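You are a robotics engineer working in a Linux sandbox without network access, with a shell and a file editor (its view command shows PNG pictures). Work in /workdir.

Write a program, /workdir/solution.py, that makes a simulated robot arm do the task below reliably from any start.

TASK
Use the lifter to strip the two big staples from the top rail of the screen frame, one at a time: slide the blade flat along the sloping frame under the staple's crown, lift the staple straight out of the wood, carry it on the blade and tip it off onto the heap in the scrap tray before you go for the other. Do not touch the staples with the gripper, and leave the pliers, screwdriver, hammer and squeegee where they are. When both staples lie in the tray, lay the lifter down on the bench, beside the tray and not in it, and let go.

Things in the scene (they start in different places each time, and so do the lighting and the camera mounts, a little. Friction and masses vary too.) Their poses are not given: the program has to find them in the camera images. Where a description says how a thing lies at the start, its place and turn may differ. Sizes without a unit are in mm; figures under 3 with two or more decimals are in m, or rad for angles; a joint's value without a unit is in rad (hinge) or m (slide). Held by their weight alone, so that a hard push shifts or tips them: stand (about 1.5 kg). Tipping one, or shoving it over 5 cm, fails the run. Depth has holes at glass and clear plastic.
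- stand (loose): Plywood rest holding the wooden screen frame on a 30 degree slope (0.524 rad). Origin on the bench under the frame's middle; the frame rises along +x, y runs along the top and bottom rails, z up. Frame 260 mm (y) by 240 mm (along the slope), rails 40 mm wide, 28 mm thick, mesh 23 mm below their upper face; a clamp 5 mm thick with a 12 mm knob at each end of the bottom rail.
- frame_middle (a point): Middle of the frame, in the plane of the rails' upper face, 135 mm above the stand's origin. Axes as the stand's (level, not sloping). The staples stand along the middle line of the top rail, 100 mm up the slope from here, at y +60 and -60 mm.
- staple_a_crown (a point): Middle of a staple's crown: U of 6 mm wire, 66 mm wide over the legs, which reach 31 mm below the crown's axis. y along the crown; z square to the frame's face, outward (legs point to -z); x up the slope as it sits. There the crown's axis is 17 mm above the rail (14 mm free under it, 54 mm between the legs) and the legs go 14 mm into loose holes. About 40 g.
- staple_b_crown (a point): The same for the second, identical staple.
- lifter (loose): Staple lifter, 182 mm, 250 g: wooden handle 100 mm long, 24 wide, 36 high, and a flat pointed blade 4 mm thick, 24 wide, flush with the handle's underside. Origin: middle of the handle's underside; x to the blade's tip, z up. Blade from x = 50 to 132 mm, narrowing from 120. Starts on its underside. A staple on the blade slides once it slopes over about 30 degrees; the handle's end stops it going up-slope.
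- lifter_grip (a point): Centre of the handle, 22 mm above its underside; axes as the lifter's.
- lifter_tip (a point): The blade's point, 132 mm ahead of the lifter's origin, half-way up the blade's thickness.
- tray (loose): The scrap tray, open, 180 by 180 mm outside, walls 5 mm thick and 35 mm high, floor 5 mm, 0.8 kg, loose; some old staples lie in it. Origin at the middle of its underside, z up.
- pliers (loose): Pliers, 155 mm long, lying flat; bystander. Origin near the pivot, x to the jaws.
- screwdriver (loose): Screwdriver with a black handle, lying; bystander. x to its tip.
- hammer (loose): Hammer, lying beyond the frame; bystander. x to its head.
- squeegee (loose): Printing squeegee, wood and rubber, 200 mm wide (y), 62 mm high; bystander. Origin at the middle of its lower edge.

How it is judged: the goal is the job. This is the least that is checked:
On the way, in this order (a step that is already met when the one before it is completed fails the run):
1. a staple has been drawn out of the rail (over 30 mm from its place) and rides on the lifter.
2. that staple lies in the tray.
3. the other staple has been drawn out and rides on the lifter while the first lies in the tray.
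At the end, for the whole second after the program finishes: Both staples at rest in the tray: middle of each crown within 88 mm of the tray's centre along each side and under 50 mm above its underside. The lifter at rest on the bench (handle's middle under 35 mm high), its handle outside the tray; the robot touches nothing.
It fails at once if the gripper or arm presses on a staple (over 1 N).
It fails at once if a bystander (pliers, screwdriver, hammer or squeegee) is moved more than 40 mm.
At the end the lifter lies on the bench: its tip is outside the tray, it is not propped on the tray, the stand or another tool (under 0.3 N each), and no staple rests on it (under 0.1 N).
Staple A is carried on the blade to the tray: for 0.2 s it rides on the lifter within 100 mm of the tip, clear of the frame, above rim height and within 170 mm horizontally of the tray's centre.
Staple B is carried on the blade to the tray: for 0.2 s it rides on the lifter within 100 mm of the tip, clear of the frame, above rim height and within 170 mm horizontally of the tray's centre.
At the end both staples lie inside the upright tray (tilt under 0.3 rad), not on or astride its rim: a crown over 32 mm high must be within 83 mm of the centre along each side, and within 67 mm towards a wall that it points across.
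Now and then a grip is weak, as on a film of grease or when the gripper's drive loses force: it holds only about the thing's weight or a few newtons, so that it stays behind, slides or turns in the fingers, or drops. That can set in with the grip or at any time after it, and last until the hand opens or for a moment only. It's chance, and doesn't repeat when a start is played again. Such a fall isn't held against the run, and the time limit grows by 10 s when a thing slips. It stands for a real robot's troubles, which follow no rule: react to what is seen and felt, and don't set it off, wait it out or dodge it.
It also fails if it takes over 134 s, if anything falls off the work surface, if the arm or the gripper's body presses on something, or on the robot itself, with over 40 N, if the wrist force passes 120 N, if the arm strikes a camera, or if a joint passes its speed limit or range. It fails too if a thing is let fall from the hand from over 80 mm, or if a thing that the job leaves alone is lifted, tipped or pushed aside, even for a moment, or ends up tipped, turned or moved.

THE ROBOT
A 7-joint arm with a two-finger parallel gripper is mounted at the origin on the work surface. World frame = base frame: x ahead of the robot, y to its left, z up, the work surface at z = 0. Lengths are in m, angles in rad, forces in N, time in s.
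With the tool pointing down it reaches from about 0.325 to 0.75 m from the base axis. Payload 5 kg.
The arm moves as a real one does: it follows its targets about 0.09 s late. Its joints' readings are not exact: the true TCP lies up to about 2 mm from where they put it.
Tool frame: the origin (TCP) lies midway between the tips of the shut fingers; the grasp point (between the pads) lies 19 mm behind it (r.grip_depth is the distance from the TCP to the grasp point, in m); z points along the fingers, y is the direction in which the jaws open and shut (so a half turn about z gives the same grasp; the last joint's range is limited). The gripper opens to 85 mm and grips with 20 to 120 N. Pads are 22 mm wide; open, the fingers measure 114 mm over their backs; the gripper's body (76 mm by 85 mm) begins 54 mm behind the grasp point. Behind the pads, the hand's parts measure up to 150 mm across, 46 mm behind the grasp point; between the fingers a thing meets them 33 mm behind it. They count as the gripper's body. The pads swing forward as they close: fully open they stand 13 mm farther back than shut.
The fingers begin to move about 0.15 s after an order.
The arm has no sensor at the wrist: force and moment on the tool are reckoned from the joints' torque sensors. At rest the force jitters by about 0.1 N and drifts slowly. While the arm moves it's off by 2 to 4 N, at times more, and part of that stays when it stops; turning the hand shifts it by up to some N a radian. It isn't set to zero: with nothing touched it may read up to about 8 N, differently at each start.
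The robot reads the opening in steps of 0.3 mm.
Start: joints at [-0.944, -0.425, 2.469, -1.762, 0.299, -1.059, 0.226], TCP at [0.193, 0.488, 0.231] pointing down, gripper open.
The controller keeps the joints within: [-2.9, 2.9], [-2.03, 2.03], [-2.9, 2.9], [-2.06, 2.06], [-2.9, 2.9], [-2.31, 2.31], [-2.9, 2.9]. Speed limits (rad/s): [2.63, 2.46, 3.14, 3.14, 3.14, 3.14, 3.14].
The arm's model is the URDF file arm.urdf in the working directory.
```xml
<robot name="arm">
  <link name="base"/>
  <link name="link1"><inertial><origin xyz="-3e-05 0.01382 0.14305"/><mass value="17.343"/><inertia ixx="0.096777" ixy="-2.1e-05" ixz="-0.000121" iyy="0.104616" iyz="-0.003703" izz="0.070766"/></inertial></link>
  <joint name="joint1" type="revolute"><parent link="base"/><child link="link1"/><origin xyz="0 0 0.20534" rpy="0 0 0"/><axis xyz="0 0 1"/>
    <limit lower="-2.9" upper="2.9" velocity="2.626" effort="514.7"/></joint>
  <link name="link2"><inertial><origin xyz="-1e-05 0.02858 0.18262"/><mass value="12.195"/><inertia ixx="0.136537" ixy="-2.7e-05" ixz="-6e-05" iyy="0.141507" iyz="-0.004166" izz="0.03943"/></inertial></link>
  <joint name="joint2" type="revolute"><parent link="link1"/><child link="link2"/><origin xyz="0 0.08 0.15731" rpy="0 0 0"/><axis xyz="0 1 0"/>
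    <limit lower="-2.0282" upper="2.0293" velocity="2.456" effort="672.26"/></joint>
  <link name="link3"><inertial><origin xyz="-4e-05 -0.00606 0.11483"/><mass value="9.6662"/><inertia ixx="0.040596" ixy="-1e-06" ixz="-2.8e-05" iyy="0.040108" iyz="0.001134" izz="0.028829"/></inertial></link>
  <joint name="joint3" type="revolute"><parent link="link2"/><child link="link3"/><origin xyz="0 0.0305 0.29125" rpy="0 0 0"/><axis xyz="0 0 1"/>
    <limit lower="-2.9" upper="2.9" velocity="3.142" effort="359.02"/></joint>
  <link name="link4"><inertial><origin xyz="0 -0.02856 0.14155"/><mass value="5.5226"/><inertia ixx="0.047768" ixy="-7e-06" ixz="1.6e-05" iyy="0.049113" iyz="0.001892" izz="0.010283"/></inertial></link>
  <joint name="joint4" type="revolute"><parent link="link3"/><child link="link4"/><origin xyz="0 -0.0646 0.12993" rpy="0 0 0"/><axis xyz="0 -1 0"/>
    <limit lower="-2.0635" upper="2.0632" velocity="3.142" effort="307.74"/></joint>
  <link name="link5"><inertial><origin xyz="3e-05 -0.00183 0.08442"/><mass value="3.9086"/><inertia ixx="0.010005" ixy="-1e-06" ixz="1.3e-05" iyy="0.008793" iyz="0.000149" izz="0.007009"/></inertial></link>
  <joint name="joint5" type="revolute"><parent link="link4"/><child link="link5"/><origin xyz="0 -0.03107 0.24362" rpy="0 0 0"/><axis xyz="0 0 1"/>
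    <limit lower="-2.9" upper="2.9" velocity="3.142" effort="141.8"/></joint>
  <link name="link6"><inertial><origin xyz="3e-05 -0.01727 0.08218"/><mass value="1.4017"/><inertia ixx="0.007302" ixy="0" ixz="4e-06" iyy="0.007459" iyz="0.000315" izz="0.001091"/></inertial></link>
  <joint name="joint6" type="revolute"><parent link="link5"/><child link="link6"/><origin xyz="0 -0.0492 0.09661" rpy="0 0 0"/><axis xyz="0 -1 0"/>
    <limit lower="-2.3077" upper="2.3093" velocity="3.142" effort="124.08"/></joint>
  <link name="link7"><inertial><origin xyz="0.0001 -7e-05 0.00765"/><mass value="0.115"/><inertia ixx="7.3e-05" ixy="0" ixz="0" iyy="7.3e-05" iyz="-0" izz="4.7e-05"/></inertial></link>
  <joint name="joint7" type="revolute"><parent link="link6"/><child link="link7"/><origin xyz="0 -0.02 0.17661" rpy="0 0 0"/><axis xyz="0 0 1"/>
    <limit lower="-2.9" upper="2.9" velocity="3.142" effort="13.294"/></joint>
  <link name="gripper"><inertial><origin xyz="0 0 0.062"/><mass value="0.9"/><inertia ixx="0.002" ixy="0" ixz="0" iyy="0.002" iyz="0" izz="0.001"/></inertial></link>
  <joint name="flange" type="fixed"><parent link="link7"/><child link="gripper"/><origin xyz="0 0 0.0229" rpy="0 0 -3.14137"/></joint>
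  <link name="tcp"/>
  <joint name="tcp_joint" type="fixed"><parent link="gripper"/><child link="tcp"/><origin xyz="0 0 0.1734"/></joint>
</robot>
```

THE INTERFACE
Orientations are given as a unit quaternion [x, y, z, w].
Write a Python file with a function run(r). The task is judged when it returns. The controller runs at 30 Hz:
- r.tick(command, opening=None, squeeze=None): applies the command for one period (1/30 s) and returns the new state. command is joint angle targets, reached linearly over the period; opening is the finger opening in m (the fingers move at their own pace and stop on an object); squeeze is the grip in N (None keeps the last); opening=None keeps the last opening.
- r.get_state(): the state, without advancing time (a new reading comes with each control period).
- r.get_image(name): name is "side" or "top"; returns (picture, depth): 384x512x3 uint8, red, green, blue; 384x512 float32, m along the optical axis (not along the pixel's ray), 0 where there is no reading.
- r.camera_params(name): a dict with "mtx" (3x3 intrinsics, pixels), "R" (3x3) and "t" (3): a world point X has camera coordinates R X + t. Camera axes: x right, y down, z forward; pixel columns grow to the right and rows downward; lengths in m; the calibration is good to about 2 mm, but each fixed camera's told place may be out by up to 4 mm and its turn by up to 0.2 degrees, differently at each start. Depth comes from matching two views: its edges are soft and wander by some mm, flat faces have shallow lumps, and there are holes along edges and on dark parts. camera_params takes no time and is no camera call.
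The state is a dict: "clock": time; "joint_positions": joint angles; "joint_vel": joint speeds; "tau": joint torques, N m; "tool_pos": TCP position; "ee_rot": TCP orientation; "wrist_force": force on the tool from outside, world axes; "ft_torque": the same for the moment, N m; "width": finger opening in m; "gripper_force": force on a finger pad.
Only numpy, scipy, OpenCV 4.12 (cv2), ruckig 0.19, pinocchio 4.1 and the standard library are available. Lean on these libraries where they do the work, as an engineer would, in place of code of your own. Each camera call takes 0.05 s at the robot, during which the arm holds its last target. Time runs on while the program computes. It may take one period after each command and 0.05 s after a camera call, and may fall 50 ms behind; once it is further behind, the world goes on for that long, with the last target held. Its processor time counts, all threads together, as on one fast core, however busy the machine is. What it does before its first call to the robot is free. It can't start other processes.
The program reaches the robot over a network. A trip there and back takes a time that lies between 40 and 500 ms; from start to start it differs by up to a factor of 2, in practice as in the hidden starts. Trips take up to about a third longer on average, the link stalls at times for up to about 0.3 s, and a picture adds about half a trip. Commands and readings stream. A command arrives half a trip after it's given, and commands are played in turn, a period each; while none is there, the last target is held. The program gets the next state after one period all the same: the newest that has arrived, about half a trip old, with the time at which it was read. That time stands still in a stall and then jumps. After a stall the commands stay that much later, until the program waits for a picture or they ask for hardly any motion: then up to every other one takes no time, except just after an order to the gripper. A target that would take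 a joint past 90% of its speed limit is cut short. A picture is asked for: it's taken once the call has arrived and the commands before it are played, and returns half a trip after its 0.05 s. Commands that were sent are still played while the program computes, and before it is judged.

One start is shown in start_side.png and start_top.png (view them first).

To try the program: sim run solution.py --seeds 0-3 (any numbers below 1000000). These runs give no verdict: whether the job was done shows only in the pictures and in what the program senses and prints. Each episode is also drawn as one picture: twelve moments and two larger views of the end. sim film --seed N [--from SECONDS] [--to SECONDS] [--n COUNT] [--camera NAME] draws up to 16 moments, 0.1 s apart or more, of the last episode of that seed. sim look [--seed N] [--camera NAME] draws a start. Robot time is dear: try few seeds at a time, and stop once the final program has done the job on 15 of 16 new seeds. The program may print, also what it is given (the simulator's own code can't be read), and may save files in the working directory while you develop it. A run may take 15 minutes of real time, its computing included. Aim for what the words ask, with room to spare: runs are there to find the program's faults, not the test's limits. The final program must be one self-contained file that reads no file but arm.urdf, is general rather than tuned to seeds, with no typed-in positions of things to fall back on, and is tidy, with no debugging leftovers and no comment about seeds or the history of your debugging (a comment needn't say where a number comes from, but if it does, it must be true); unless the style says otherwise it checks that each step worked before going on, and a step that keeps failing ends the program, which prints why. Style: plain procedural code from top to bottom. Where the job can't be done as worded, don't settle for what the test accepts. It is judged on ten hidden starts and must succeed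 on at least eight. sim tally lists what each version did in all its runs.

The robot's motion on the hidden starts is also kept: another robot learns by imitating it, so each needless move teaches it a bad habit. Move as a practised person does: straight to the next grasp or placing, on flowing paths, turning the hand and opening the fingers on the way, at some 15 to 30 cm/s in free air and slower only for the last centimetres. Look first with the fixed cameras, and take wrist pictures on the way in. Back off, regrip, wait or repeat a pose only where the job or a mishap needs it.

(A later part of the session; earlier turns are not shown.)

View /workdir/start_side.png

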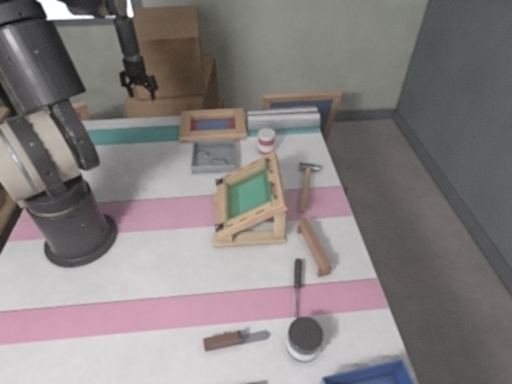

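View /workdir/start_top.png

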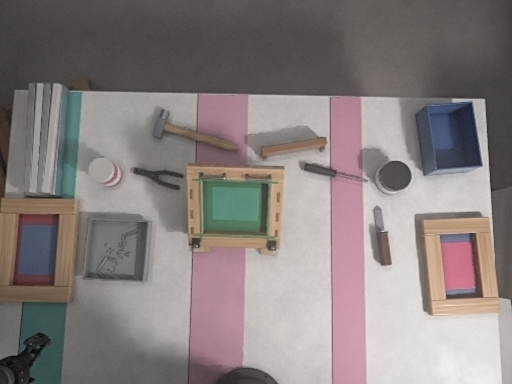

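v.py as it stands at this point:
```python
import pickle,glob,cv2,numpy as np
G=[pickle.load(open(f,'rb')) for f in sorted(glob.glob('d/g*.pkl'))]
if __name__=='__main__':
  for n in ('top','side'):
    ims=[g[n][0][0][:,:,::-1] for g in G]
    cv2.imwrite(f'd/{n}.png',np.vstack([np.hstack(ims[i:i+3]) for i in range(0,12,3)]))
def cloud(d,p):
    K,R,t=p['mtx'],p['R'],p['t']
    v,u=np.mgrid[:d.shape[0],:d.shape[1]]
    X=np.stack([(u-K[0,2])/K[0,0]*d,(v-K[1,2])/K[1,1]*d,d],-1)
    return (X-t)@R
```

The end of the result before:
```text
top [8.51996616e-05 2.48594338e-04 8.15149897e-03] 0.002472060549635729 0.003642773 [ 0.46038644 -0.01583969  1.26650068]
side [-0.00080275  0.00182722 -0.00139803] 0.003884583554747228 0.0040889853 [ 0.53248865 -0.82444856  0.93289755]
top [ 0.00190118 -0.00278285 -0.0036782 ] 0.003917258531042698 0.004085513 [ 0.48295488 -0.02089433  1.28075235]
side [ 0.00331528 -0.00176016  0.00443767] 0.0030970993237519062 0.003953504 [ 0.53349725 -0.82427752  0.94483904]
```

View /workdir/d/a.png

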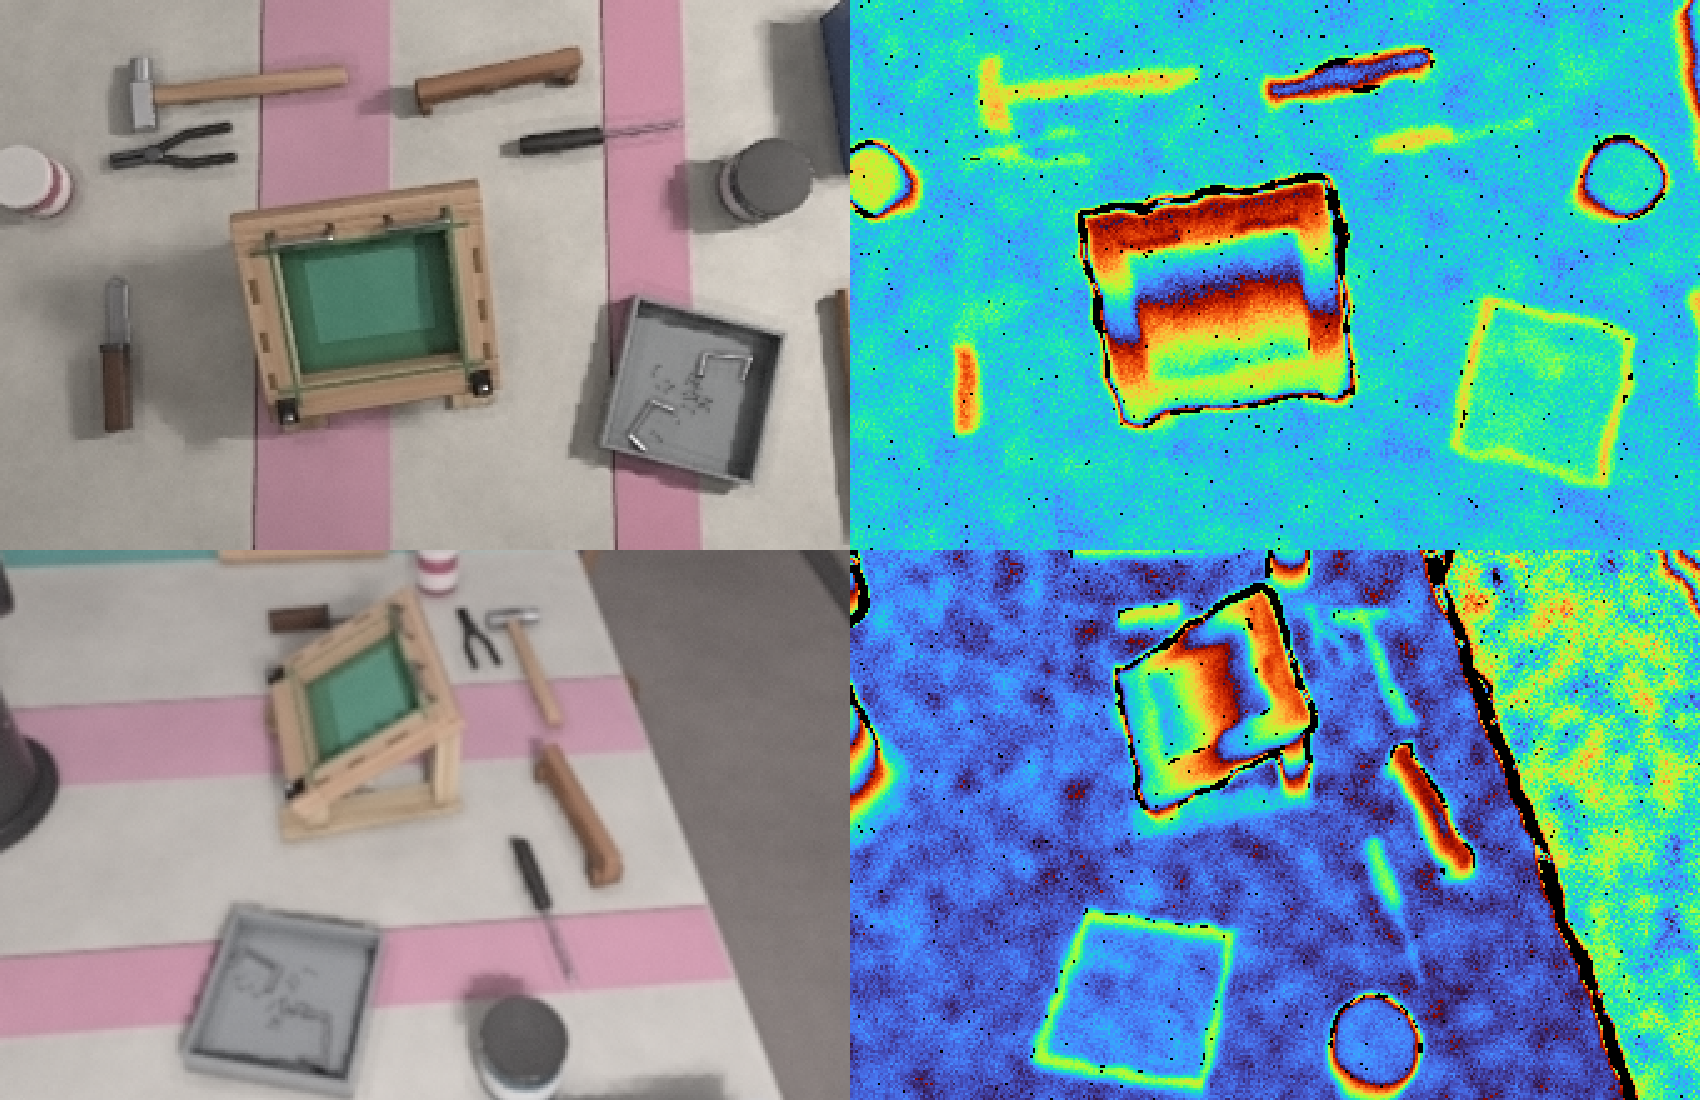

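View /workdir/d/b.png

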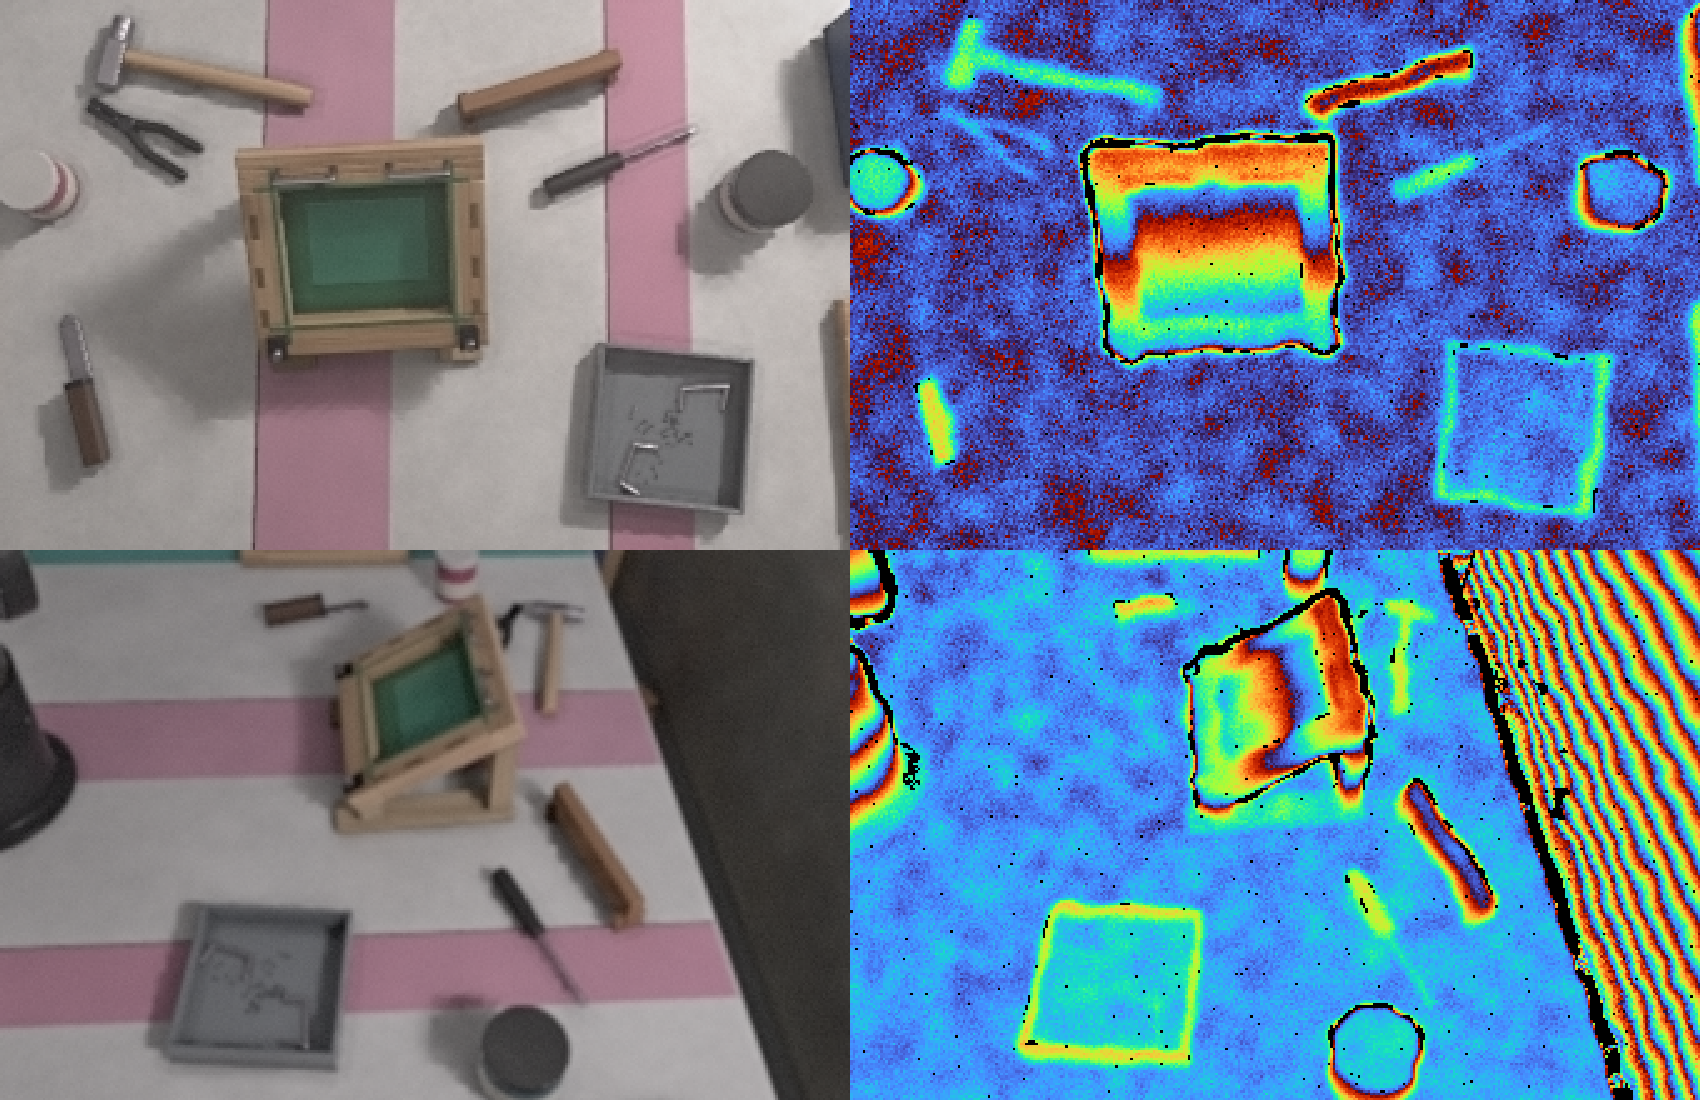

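```bash
cd /workdir; cat > v3.py <<'E'
from v import *
from scipy.spatial.transform import Rotation as Rot
def fixed(d,p):
    P=cloud(d,p); C=-p['R'].T@p['t']
    m=(d>0)&(abs(P[...,2])<.02)&(P[...,0]>.2)&(P[...,0]<.8)&(abs(P[...,1])<.5)
    z=np.median(P[m][:,2]); P=C+(P-C)*C[2]/(C[2]-z); P[d==0]=np.nan; return P
def proj(p,X):
    c=X@p['R'].T+p['t']; return (c@p['mtx'].T)[...,:2]/c[...,2:]
tiles=[]
for g in G:
    im,d=g['top'][0]; P=fixed(d,g['top_p'])
    m=(P[...,2]>.07)&(P[...,2]<.22)&(P[...,0]>.25)&(abs(P[...,1])<.33)
    n,l,st,_=cv2.connectedComponentsWithStats(cv2.erode(m.astype(np.uint8),np.ones((3,3))))
    Q=P[l==1+np.argmax(st[1:,4])]
    (cx,cy),(w,h),a=cv2.minAreaRect(Q[:,:2].astype(np.float32)); a=np.radians((a+45)%90-45)
    print(round(cx,3),round(cy,3),round(w,3),round(h,3),round(a,3))
    R=Rot.from_euler('ZY',[a,-np.pi/6]).as_matrix()
    s,y=np.meshgrid(np.arange(.16,-.16,-.0008),np.arange(.16,-.16,-.0008),indexing='ij')
    X=np.stack([s,y,0*s],-1)@R.T+[cx,cy,.135]
    tiles.append(np.vstack([cv2.remap(g[n][0][0],proj(g[n+'_p'],X).astype(np.float32),None,cv2.INTER_CUBIC) for n in('top','side')]))
cv2.imwrite('d/a.png',np.vstack([np.hstack(tiles[:4]),np.hstack(tiles[4:8])])[:,:,::-1])
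E
python3 v3.py
```

View /workdir/d/a.png

```text
0.539 0.035 0.228 0.267 0.132
0.628 -0.064 0.256 0.229 -0.219
0.559 -0.026 0.225 0.261 0.096
0.622 -0.046 0.22 0.256 0.024
0.604 0.003 0.259 0.226 -0.092
0.578 0.033 0.261 0.225 -0.14
0.624 0.024 0.234 0.264 0.028
0.603 0.035 0.233 0.258 0.055
0.592 -0.021 0.253 0.224 -0.05
0.621 0.005 0.222 0.262 0.132
0.559 -0.033 0.218 0.259 0.078
0.632 -0.053 0.264 0.238 -0.115
```

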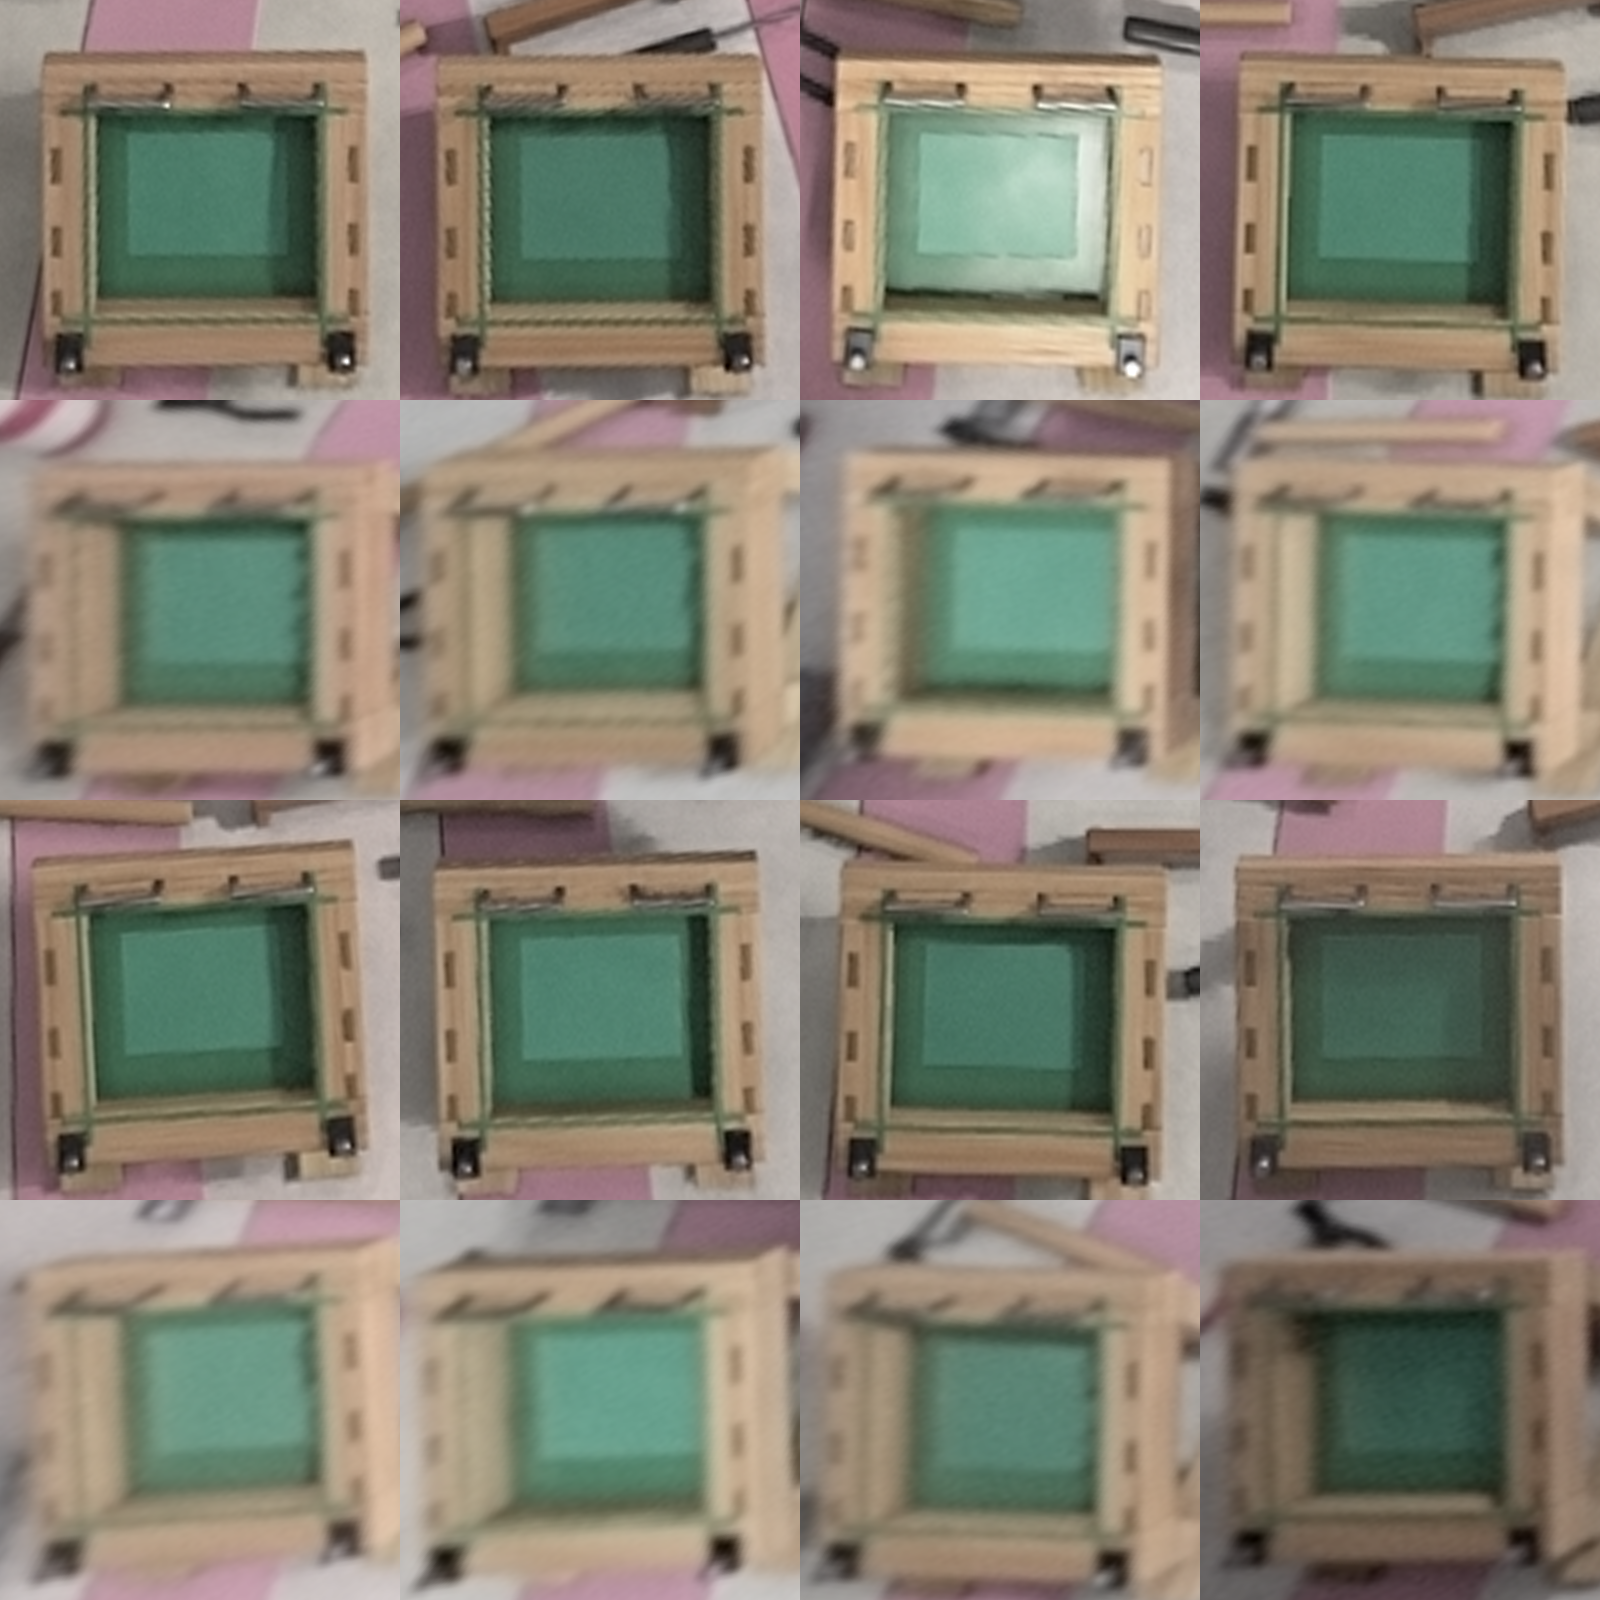

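```bash
cd /workdir; cat > k.py <<'E'
import numpy as np, pinocchio as pin
from scipy.spatial.transform import Rotation as Rot
from scipy.optimize import least_squares
M=pin.buildModelFromUrdf('arm.urdf');D=M.createData();F=M.getFrameId('tcp')
LIM=np.array([2.9,2.03,2.9,2.06,2.9,2.31,2.9])
q0=np.array([-0.944,-0.425,2.469,-1.762,0.299,-1.059,0.226])
def pose(p,yaw=0,up=0): return pin.SE3(Rot.from_euler('ZY',[yaw,-up]).as_matrix(),np.array(p,float))
def fk(q): pin.framesForwardKinematics(M,D,q); return D.oMf[F].copy()
def ik(T,q,n=60):
    q=q.copy()
    for i in range(n):
        e=pin.log6(fk(q).actInv(T)).vector; J=pin.computeFrameJacobian(M,D,q,F)
        Ji=J.T@np.linalg.inv(J@J.T+1e-4*np.eye(6))
        g=-(q/LIM)**9/LIM
        d=Ji@e+(np.eye(7)-np.linalg.pinv(J)@J)@g*.5
        q+=d*min(1,.2/abs(d).max())
    return q,np.linalg.norm(e)
def path(q,T):
    A=fk(q)
    for s in np.linspace(0,1,20): q,e=ik(pin.SE3.Interpolate(A,T,s),q,8)
    return ik(T,q)
if __name__=='__main__':
  np.set_printoptions(precision=2,suppress=True)
  for tilt in (-10,0,10,20):
    print('tilt',tilt)
    H=pose([.012,0,.025],0,-np.radians(tilt))*pin.SE3(np.diag([1.,-1,-1]),np.zeros(3))*pose([0,0,.0187])
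    for sg in (1,-1):
      q,e=path(q0,pose([.42,.33*sg,0])*H); print(' pick',sg,q,round(e,4),(LIM-abs(q)).min().round(2))
      for sx in (.52,.64):
        qq,e=path(q,pose([sx,0,.135],0,np.pi/6)*pose([-.06,0,.004])*H); print('  ins',sx,qq,round(e,4),(LIM-abs(qq)).min().round(2))
      for yaw in (0,.7,1.4):
       for tr in ([.38,.33],[.48,.40]):
        q3,e=path(qq,pose([tr[0],-sg*tr[1],.045],-sg*yaw,-.8)*pose([-.132,0,0])*H); print('  tip',yaw,tr,q3,round(e,4),(LIM-abs(q3)).min().round(2))
E
python3 k.py
```

```text
tilt -10
 pick 1 [-1.38 -1.4   1.99 -1.88  1.54 -0.95 -0.08] 0.0 0.18
  ins 0.52 [-2.25 -2.14  0.94 -2.6   2.25 -2.17 -1.01] 0.0 -0.54
  ins 0.64 [-1.98 -1.34  1.76 -2.33  2.26 -1.07 -1.44] 0.0 -0.27
  tip 0 [0.38, 0.33] [-2.81 -1.36  2.   -1.51  0.77 -1.5  -0.95] 0.0 0.09
  tip 0 [0.48, 0.4] [-3.08 -1.42  2.1  -0.9   0.7  -1.76 -0.7 ] 0.0 -0.18
  tip 0.7 [0.38, 0.33] [-3.02 -1.34  2.02 -1.36  0.98 -1.78 -0.39] 0.0 -0.12
  tip 0.7 [0.48, 0.4] [-3.31 -1.41  2.2  -0.62  0.98 -1.99  0.03] 0.0 -0.41
  tip 1.4 [0.38, 0.33] [-3.13 -1.3   2.   -1.43  1.28 -1.83  0.1 ] 0.0 -0.23
  tip 1.4 [0.48, 0.4] [-3.36 -1.38  2.07 -0.79  1.37 -1.92  0.51] 0.0 -0.46
 pick -1 [-2.84 -1.42  1.93 -1.87  1.71 -1.18 -1.61] 0.0 0.06
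  ins 0.52 [-2.25 -2.14  0.94 -2.6   2.25 -2.17 -1.01] 0.0 -0.54
  ins 0.64 [-1.98 -1.29  1.79 -2.33  2.26 -1.02 -1.47] 0.0 -0.27
  tip 0 [0.38, 0.33] [-1.72 -1.19  2.14 -1.44  1.19 -1.72  0.19] 0.0 0.59
  tip 0 [0.48, 0.4] [-1.98 -1.33  2.2  -0.79  1.26 -1.87  0.54] 0.0 0.44
  tip 0.7 [0.38, 0.33] [-1.6  -1.27  2.11 -1.36  0.93 -1.73 -0.31] 0.0 0.58
  tip 0.7 [0.48, 0.4] [-1.92 -1.4   2.22 -0.62  0.95 -1.98  0.03] 0.0 0.33
  tip 1.4 [0.38, 0.33] [-1.39 -1.38  1.98 -1.5   0.8  -1.53 -0.95] 0.0 0.56
  tip 1.4 [0.48, 0.4] [-1.68 -1.42  2.09 -0.9   0.71 -1.75 -0.71] 0.0 0.56
tilt 0
 pick 1 [-1.51 -1.38  2.   -1.72  1.43 -1.12 -0.02] 0.0 0.34
  ins 0.52 [-2.11 -1.86  1.22 -2.45  2.03 -1.86 -1.19] 0.0 -0.39
  ins 0.64 [-1.99 -1.23  1.78 -2.14  1.89 -0.95 -1.16] 0.0 -0.08
  tip 0 [0.38, 0.33] [-2.84 -1.44  2.05 -1.37  0.69 -1.64 -0.86] 0.0 0.06
  tip 0 [0.48, 0.4] [-3.17 -1.5   2.23 -0.61  0.58 -1.98 -0.54] 0.0 -0.27
  tip 0.7 [0.38, 0.33] [-3.11 -1.42  2.08 -1.15  0.97 -1.95 -0.3 ] 0.0 -0.21
  tip 0.7 [0.48, 0.4] [-3.51 -1.56  2.89  0.09  0.61 -2.4   0.51] 0.017 -0.61
  tip 1.4 [0.38, 0.33] [-3.25 -1.38  2.04 -1.25  1.34 -1.99  0.15] 0.0 -0.35
  tip 1.4 [0.48, 0.4] [-3.54 -1.45  2.28 -0.45  1.39 -2.03  0.74] 0.0 -0.64
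 pick -1 [-2.81 -1.43  1.95 -1.72  1.48 -1.18 -1.35] 0.0 0.09
  ins 0.52 [-2.11 -1.86  1.22 -2.45  2.03 -1.86 -1.19] 0.0 -0.39
  ins 0.64 [-1.99 -1.26  1.76 -2.14  1.9  -0.98 -1.16] 0.0 -0.08
  tip 0 [0.38, 0.33] [-1.85 -1.24  2.26 -1.27  1.2  -1.85  0.26] 0.0 0.46
  tip 0 [0.48, 0.4] [-2.16 -1.46  2.27 -0.43  1.39 -2.04  0.74] 0.0 0.27
  tip 0.7 [0.38, 0.33] [-1.7  -1.33  2.23 -1.16  0.87 -1.89 -0.19] 0.0 0.42
  tip 0.7 [0.48, 0.4] [-2.13 -1.59  2.96  0.17  0.57 -2.44  0.56] 0.0142 -0.13
  tip 1.4 [0.38, 0.33] [-1.43 -1.41  2.09 -1.36  0.66 -1.64 -0.81] 0.0 0.62
  tip 1.4 [0.48, 0.4] [-1.77 -1.51  2.19 -0.61  0.6  -1.97 -0.57] 0.0 0.34
tilt 10
 pick 1 [-1.65 -1.39  2.04 -1.54  1.36 -1.29  0.04] 0.0 0.52
  ins 0.52 [-2.05 -1.65  1.37 -2.28  1.83 -1.63 -1.14] 0.0 -0.22
  ins 0.64 [-2.05 -1.32  1.71 -1.95  1.66 -1.12 -0.91] 0.0 0.11
  tip 0 [0.38, 0.33] [-2.88 -1.53  2.1  -1.22  0.61 -1.78 -0.78] 0.0 0.02
  tip 0 [0.48, 0.4] [-3.33 -1.67  2.69  0.    0.22 -2.43 -0.28] 0.0085 -0.43
  tip 0.7 [0.38, 0.33] [-3.21 -1.5   2.16 -0.92  0.96 -2.12 -0.19] 0.0 -0.31
  tip 0.7 [0.48, 0.4] [-3.51 -1.54  3.18 -0.02  0.34 -2.48  0.5 ] 0.0643 -0.61
  tip 1.4 [0.38, 0.33] [-3.36 -1.46  2.09 -1.07  1.41 -2.13  0.23] 0.0 -0.46
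  tip 1.4 [0.48, 0.4] [-3.69 -1.52  3.12 -0.02  0.85 -2.19  1.12] 0.0259 -0.79
 pick -1 [-2.82 -1.46  1.98 -1.55  1.27 -1.24 -1.11] 0.0 0.08
  ins 0.52 [-2.05 -1.65  1.37 -2.28  1.83 -1.64 -1.14] 0.0 -0.22
  ins 0.64 [-2.05 -1.34  1.69 -1.95  1.67 -1.15 -0.91] 0.0 0.11
  tip 0 [0.38, 0.33] [-1.98 -1.31  2.36 -1.09  1.23 -1.98  0.35] 0.0 0.33
  tip 0 [0.48, 0.4] [-2.3  -1.52  3.14 -0.01  0.83 -2.2   1.12] 0.0276 -0.24
  tip 0.7 [0.38, 0.33] [-1.81 -1.41  2.34 -0.93  0.85 -2.07 -0.07] 0.0 0.24
  tip 0.7 [0.48, 0.4] [-2.11 -1.52  3.19 -0.06  0.31 -2.46  0.46] 0.0755 -0.29
  tip 1.4 [0.38, 0.33] [-1.47 -1.48  2.18 -1.21  0.56 -1.78 -0.7 ] 0.0 0.53
  tip 1.4 [0.48, 0.4] [-1.89 -1.57  2.74 -0.23  0.15 -2.3  -0.32] 0.0075 0.01
tilt 20
 pick 1 [-1.79 -1.41  2.09 -1.33  1.31 -1.46  0.12] 0.0 0.62
  ins 0.52 [-2.03 -1.5   1.5  -2.11  1.62 -1.5  -1.01] 0.0 -0.05
  ins 0.64 [-2.11 -1.28  1.77 -1.75  1.43 -1.19 -0.69] 0.0 0.31
  tip 0 [0.38, 0.33] [-2.93 -1.61  2.16 -1.07  0.53 -1.92 -0.71] 0.0 -0.03
  tip 0 [0.48, 0.4] [-3.29 -1.71  2.87 -0.02 -0.02 -2.54 -0.32] 0.0428 -0.39
  tip 0.7 [0.38, 0.33] [-3.31 -1.58  2.27 -0.67  0.97 -2.3  -0.02] 0.0 -0.41
  tip 0.7 [0.48, 0.4] [-3.52 -1.59  3.24 -0.04  0.3  -2.58  0.47] 0.1289 -0.62
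  tip 1.4 [0.38, 0.33] [-3.46 -1.54  2.15 -0.89  1.5  -2.25  0.35] 0.0 -0.56
  tip 1.4 [0.48, 0.4] [-3.72 -1.57  3.43  0.07  0.69 -2.32  1.19] 0.0792 -0.82
 pick -1 [-2.85 -1.5   2.02 -1.36  1.09 -1.35 -0.91] 0.0 0.05
  ins 0.52 [-2.04 -1.51  1.5  -2.11  1.63 -1.51 -1.01] 0.0 -0.05
  ins 0.64 [-2.12 -1.3   1.75 -1.75  1.44 -1.21 -0.7 ] 0.0 0.31
  tip 0 [0.38, 0.33] [-2.08 -1.41  2.46 -0.9   1.28 -2.1   0.46] 0.0 0.21
  tip 0 [0.48, 0.4] [-2.32 -1.55  3.48  0.03  0.63 -2.33  1.16] 0.1031 -0.58
  tip 0.7 [0.38, 0.33] [-1.91 -1.52  2.45 -0.67  0.88 -2.27  0.09] 0.0 0.04
  tip 0.7 [0.48, 0.4] [-2.14 -1.69  3.3   0.24  0.38 -2.73  0.64] 0.1027 -0.42
  tip 1.4 [0.38, 0.33] [-1.52 -1.56  2.26 -1.05  0.48 -1.94 -0.63] 0.0 0.37
  tip 1.4 [0.48, 0.4] [-1.88 -1.63  2.9  -0.21 -0.04 -2.43 -0.32] 0.0376 -0.12
```

```bash
cd /workdir; cat > k2.py <<'E'
from k import *
from scipy.optimize import minimize
np.set_printoptions(precision=2,suppress=True)
rng=np.random.default_rng(0)
def best(T,n=40):
    out={}
    for i in range(n):
        q=rng.uniform(-1,1,7)*LIM*.7; q[3]=-abs(q[3])-.3
        c=[dict(type='eq',fun=lambda x:pin.log6(fk(x[:7]).actInv(T)).vector),dict(type='ineq',fun=lambda x:np.r_[LIM-x[:7]-x[7],LIM+x[:7]-x[7]])]
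        s=minimize(lambda x:-x[7],np.r_[q,0],constraints=c,method='SLSQP')
        if s.success and s.x[3]<0:
            q=s.x[:7]; 
            pin.forwardKinematics(M,D,q); ez=D.oMi[4].translation[2]
            if ez<.3: continue
            key=(q[1]>0,q[5]>0,q[2]>0)
            if key not in out or out[key][0]<s.x[7]: out[key]=(s.x[7],q)
    for k in sorted(out): print('    ',round(out[k][0],2),out[k][1])
for tilt in (10,20):
    H=pose([.015,0,.025],0,-np.radians(tilt))*pin.SE3(np.diag([1.,-1,-1]),np.zeros(3))*pose([0,0,.0187])
    print('tilt',tilt,'ins'); best(pose([.53,0,.135],0,np.pi/6)*pose([-.055,0,.004])*H,80)
    for sg in (1,-1):
      for yaw in (0,-.4,2.0):
        print(' tip',sg,yaw); best(pose([.45,sg*.38,.045],sg*yaw,-.78)*pose([-.132,0,0])*H)
E
python3 k2.py
cat > v4.py <<'E'
from v3 import *
for g in G:
    im,d=g['top'][0]; P=fixed(d,g['top_p'])
    m=(P[...,2]>.012)&(P[...,2]<.05)&(P[...,0]>.2)&(P[...,0]<.65)&(abs(P[...,1])<.52)
    n,l,st,_=cv2.connectedComponentsWithStats(m.astype(np.uint8))
    o=[]
    for i in range(1,n):
      if st[i,4]>100:
        Q=P[l==i];(cx,cy),(w,h),a=cv2.minAreaRect(Q[:,:2].astype(np.float32)); o.append(np.round([cx,cy,w,h,np.percentile(Q[:,2],80)],3).tolist())
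    print(o)
E
python3 v4.py | tail -12
```

```text
tilt 10 ins
     -7.81 [ 4.47 -0.71 -2.15 -9.87  7.4  -5.3  -4.75]
     -0.44 [-2.62 -0.26  3.34 -2.5  -1.19 -0.3   1.84]
     0.33 [ 2.46 -1.17 -1.34 -1.73  1.7   1.57 -2.04]
     -0.12 [-2.64 -0.34  3.02 -2.18  2.84  0.31 -2.48]
     0.33 [ 0.68  1.29 -1.38 -1.73  1.63 -1.16 -1.09]
     -2.69 [-5.59  1.14  5.06 -1.73  1.49 -0.99 -1.04]
     -0.07 [ 0.7   1.2  -1.25 -2.13 -1.35  1.06  1.62]
     -0.15 [-0.59  0.33  0.46 -2.21  2.85  0.3  -3.05]
 tip 1 0
     0.3 [-2.41 -1.29 -2.6  -0.43  0.3  -2.01  1.1 ]
     0.27 [-2.19 -1.4   2.63 -0.5   1.16 -2.04  0.77]
     0.11 [-2.46 -1.55 -2.79 -0.14 -2.79  2.15 -2.23]
     -1.64 [-2.34 -1.7   1.2  -0.29  2.58  3.95  0.78]
     -2.77 [-2.57  4.8  -0.73 -0.16  4.75 -2.4   1.15]
     0.13 [ 0.16  1.3   1.32 -0.7  -0.37 -2.18  1.13]
     -3.51 [-6.26  1.4  -2.64 -5.57 -0.22  2.02  3.52]
     -13.75 [ -2.46   4.72   9.89 -12.65  -9.17   2.19  16.65]
 tip 1 -0.4
     -13.03 [ 15.93  -1.56  -5.52 -11.99  -6.33  -4.56   4.09]
     0.46 [-2.14 -1.31  2.44 -0.9   1.42 -1.85  0.75]
     0.18 [-2.65 -1.29 -2.72 -0.77 -2.72  1.59 -2.12]
     -0.07 [-2.07 -1.74  1.67 -1.34 -1.29  2.38 -2.97]
     0.62 [-0.07  1.17  1.22 -1.11 -0.13 -1.69  1.35]
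     0.37 [ 0.33  1.27 -0.03 -0.83 -2.53  1.82 -2.53]
     -28.5 [-31.4    1.14   1.05  -7.32  31.4   17.15   1.25]
 tip 1 2.0
     -3.05 [-1.54 -1.27 -1.05 -5.11  3.27 -1.51 -1.21]
     0.62 [-1.36 -1.41  2.28 -1.33  0.23 -1.37 -0.94]
     -3.05 [-1.54 -1.27 -1.05 -5.11  3.27  4.78 -1.21]
     -3.05 [-1.54 -1.27  5.23 -5.11 -3.01  4.78  5.07]
     0.77 [ 1.17  1.26 -0.24 -0.98 -0.52 -1.54 -0.78]
     -5.42 [ 1.2   1.57 -1.37 -0.83 -2.67  7.73 -4.62]
     0.59 [ 0.92  1.16  0.03 -0.81  2.31  1.72  2.2 ]
 tip -1 0
     -6.09 [ 8.99 -1.45 -7.99 -6.66  4.79 -2.59 -6.4 ]
     -0.22 [-3.12 -1.56  2.2  -0.68  0.56 -2.03 -0.57]
     -3.34 [-0.98 -4.61 -1.77 -5.4   1.52  3.97 -0.11]
     0.0 [ 2.9  -1.5   2.42 -0.39 -2.9   2.18  2.53]
     0.18 [-0.62  1.76 -2.09 -0.06  1.45 -2.13 -0.82]
     -0.0 [-0.61  1.38  0.72 -0.45 -1.07 -2.31 -0.43]
     0.23 [-0.63  1.68 -1.88 -0.29 -2.07  2.08  2.01]
 tip -1 -0.4
     -3.27 [-3.01 -1.39 -1.25 -5.33  3.5  -1.81 -1.21]
     -9.9 [ -1.05 -11.14   1.56  -1.32  -1.61  -2.54 -12.8 ]
     -3.38 [-3.65 -1.84 -4.46 -5.44  1.06  3.77 -0.18]
     -0.08 [ 2.98 -1.23  2.98 -0.75  2.72  1.93  2.47]
     0.57 [-0.24  1.46 -0.49 -0.65 -0.2  -1.74 -0.85]
     0.43 [-0.49  1.28 -0.09 -0.58  2.47  1.88  2.19]
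     -41.26 [ -3.66  17.03  14.32 -30.58   1.13   3.8  -44.16]
 tip -1 2.0
     -3.22 [ 2.   -1.23 -6.12 -5.28 -5.7  -4.73 -2.39]
     0.22 [ 2.68 -1.16  2.68 -1.07  1.29 -1.61  0.83]
     0.23 [ 2.15 -1.21 -2.67 -0.99 -2.67  1.36 -2.07]
     -12.33 [ -9.95  -1.16  15.23  -7.68   4.4    1.56 -15.23]
     -2.46 [ 5.36  1.22 -0.16 -0.74 -5.36 -1.79  0.89]
     0.84 [-1.47  1.06  1.01 -1.22  0.08 -1.47  1.31]
     -5.45 [ 4.79  1.19 -5.51 -7.45 -3.04  7.76  4.18]
     0.42 [-1.14  1.16  0.03 -1.08 -2.48  1.61 -2.48]
tilt 20 ins
     -2.14 [ 4.25 -0.61 -1.44 -4.2   3.97 -0.96 -0.75]
     -0.23 [-2.42 -0.29  3.13 -2.29 -0.26 -0.44  0.93]
     0.37 [ 2.53 -1.26 -1.28 -1.54  1.73  1.76 -2.17]
     -0.4 [-1.96 -0.7   2.02 -2.46 -1.76  0.59  2.08]
     0.52 [ 0.61  1.38 -1.46 -1.54  1.52 -1.36 -0.93]
     -2.77 [-5.67  1.26  1.28 -4.75  4.55 -1.76 -0.98]
     0.13 [ 0.57  0.97 -1.08 -1.93 -1.87  0.89  1.97]
     0.02 [-0.72  0.41  0.72 -2.04  2.72  0.65 -2.88]
 tip 1 0
     -20.97 [ -8.63 -20.5   -3.17  -6.13  -5.21  -2.29 -23.87]
     -12.59 [  0.09  -4.64  -8.84 -12.26   6.01  14.9    3.5 ]
     -31.27 [ 25.25  -4.56  10.26 -24.91   5.78   8.64 -34.17]
     -10.18 [  6.39   7.87   9.73 -12.24 -12.62  -3.93   3.42]
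     -12.99 [  0.17   7.81 -15.89  -6.01   0.36   8.74  15.89]
     -3.9 [ 0.11  1.58  3.45 -5.96  6.23  2.35  3.42]
 tip 1 -0.4
     -3.11 [-2.23 -1.48 -1.42 -5.17  1.78  2.56 -2.74]
     -2.92 [-5.82 -4.72  5.76 -0.23 -4.9   4.11 -5.33]
     0.47 [-0.09  1.32  1.33 -0.97 -0.14 -1.84  1.38]
     -5.84 [-2.82  4.42 -4.72 -5.94 -0.67  8.15 -2.05]
     0.35 [ 0.26  1.41  0.12 -0.65 -2.55  1.96 -2.44]
 tip 1 2.0
     0.55 [-1.38 -1.48  2.35 -1.24  0.1  -1.49 -0.84]
     -1.93 [ 4.83 -1.83 -4.83 -1.28  3.87  1.59 -4.74]
     0.64 [ 1.19  1.39 -0.25 -0.86 -0.59 -1.67 -0.76]
     -22.57 [  6.8    1.32   1.17  -1.34  23.6   -2.34 -25.47]
     0.31 [ 1.19  1.72 -1.58 -0.73 -2.59  1.54  1.67]
     -28.85 [-12.05   1.32   1.17  -1.34  17.31  10.22 -31.75]
 tip -1 0
     -0.34 [-3.24 -1.64  2.57 -0.31  0.27 -2.33 -0.35]
     -4.24 [ 2.95 -1.78 -4.03 -6.3   0.6   3.83 -0.31]
     -2.99 [-3.26 -1.72  2.31 -0.22  0.5   3.93  5.89]
     -3.45 [-0.86  1.55  2.16 -0.3  -6.35 -3.76 -4.4 ]
     -0.44 [-0.8   1.57 -3.34 -0.02 -0.81  2.27  1.94]
     0.04 [-0.8   1.55  2.86 -0.02 -0.73  2.27  1.93]
 tip -1 -0.4
     -3.46 [-3.04 -1.54 -1.33 -5.52  3.5  -1.97 -1.2 ]
     0.0 [ 2.9  -1.39 -2.84 -0.43  2.19  2.31  2.43]
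     -3.46 [-3.04 -1.54  4.95 -5.52 -2.78  4.31 -1.2 ]
     0.4 [-0.26  1.63 -0.56 -0.44 -0.24 -1.91 -0.87]
     -4.84 [-0.73  1.32  0.91 -6.9   7.74 -4.    2.23]
     0.32 [-0.38  1.71 -1.58 -0.46 -2.58  1.81  1.83]
     -9.28 [ 6.01  7.86 12.18 -0.48 12.18 10.64 -7.1 ]
 tip -1 2.0
     0.76 [ 2.06 -1.27 -2.14 -0.8   0.18 -1.49  1.43]
     -2.85 [ 2.71 -1.46 -1.41 -4.91  1.78  2.53 -2.75]
     -0.59 [-3.49 -1.73  1.87 -1.42 -1.21  2.36  3.4 ]
     -8.34 [ 11.24   7.46  -3.37  -5.13  -5.63 -10.65   3.44]
     0.75 [-1.63  1.28  1.33 -1.21 -0.08 -1.56  1.45]
     -0.56 [-0.88  1.77 -1.37 -0.88 -1.24  2.39  3.46]
     0.43 [-1.2   1.28  0.11 -0.98 -2.47  1.72 -2.47]
[[0.439, -0.344, 0.199, 0.192, 0.022], [0.442, 0.151, 0.132, 0.053, 0.035], [0.447, 0.332, 0.107, 0.032, 0.035]]
[[0.476, -0.383, 0.202, 0.196, 0.023], [0.51, -0.041, 0.263, 0.023, 0.037], [0.465, 0.319, 0.106, 0.036, 0.036]]
[[0.483, -0.366, 0.11, 0.04, 0.032], [0.397, 0.291, 0.191, 0.196, 0.021]]
[[0.641, -0.443, 0.018, 0.082, 0.042], [0.486, 0.514, 0.196, 0.012, 0.025], [0.513, 0.052, 0.133, 0.055, 0.035], [0.438, 0.362, 0.2, 0.195, 0.022], [0.415, -0.314, 0.108, 0.043, 0.036]]
[[0.482, 0.354, 0.195, 0.2, 0.022], [0.465, -0.283, 0.033, 0.101, 0.034], [0.496, 0.049, 0.02, 0.18, 0.035]]
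[[0.48, -0.295, 0.197, 0.193, 0.021], [0.49, 0.515, 0.103, 0.009, 0.029], [0.464, 0.308, 0.108, 0.035, 0.034]]
[[0.458, 0.358, 0.19, 0.2, 0.023], [0.421, 0.515, 0.009, 0.237, 0.027], [0.476, -0.289, 0.033, 0.105, 0.034]]
[[0.481, 0.023, 0.031, 0.275, 0.037], [0.399, -0.324, 0.197, 0.197, 0.022], [0.491, -0.326, 0.131, 0.018, 0.019], [0.403, 0.366, 0.104, 0.038, 0.035]]
[[0.625, -0.235, 0.029, 0.072, 0.024], [0.45, 0.515, 0.297, 0.01, 0.028], [0.479, 0.065, 0.156, 0.055, 0.039], [0.374, 0.354, 0.193, 0.198, 0.022], [0.427, -0.302, 0.041, 0.109, 0.033]]
[[0.373, -0.361, 0.19, 0.198, 0.022], [0.422, 0.387, 0.107, 0.038, 0.033]]
[[0.497, 0.077, 0.259, 0.11, 0.034], [0.509, 0.517, 0.102, 0.007, 0.027], [0.457, 0.323, 0.201, 0.196, 0.022], [0.476, -0.319, 0.105, 0.035, 0.031]]
[[0.528, 0.061, 0.108, 0.045, 0.037], [0.447, 0.514, 0.214, 0.012, 0.027], [0.435, -0.385, 0.194, 0.204, 0.023], [0.456, 0.305, 0.032, 0.104, 0.032]]
```

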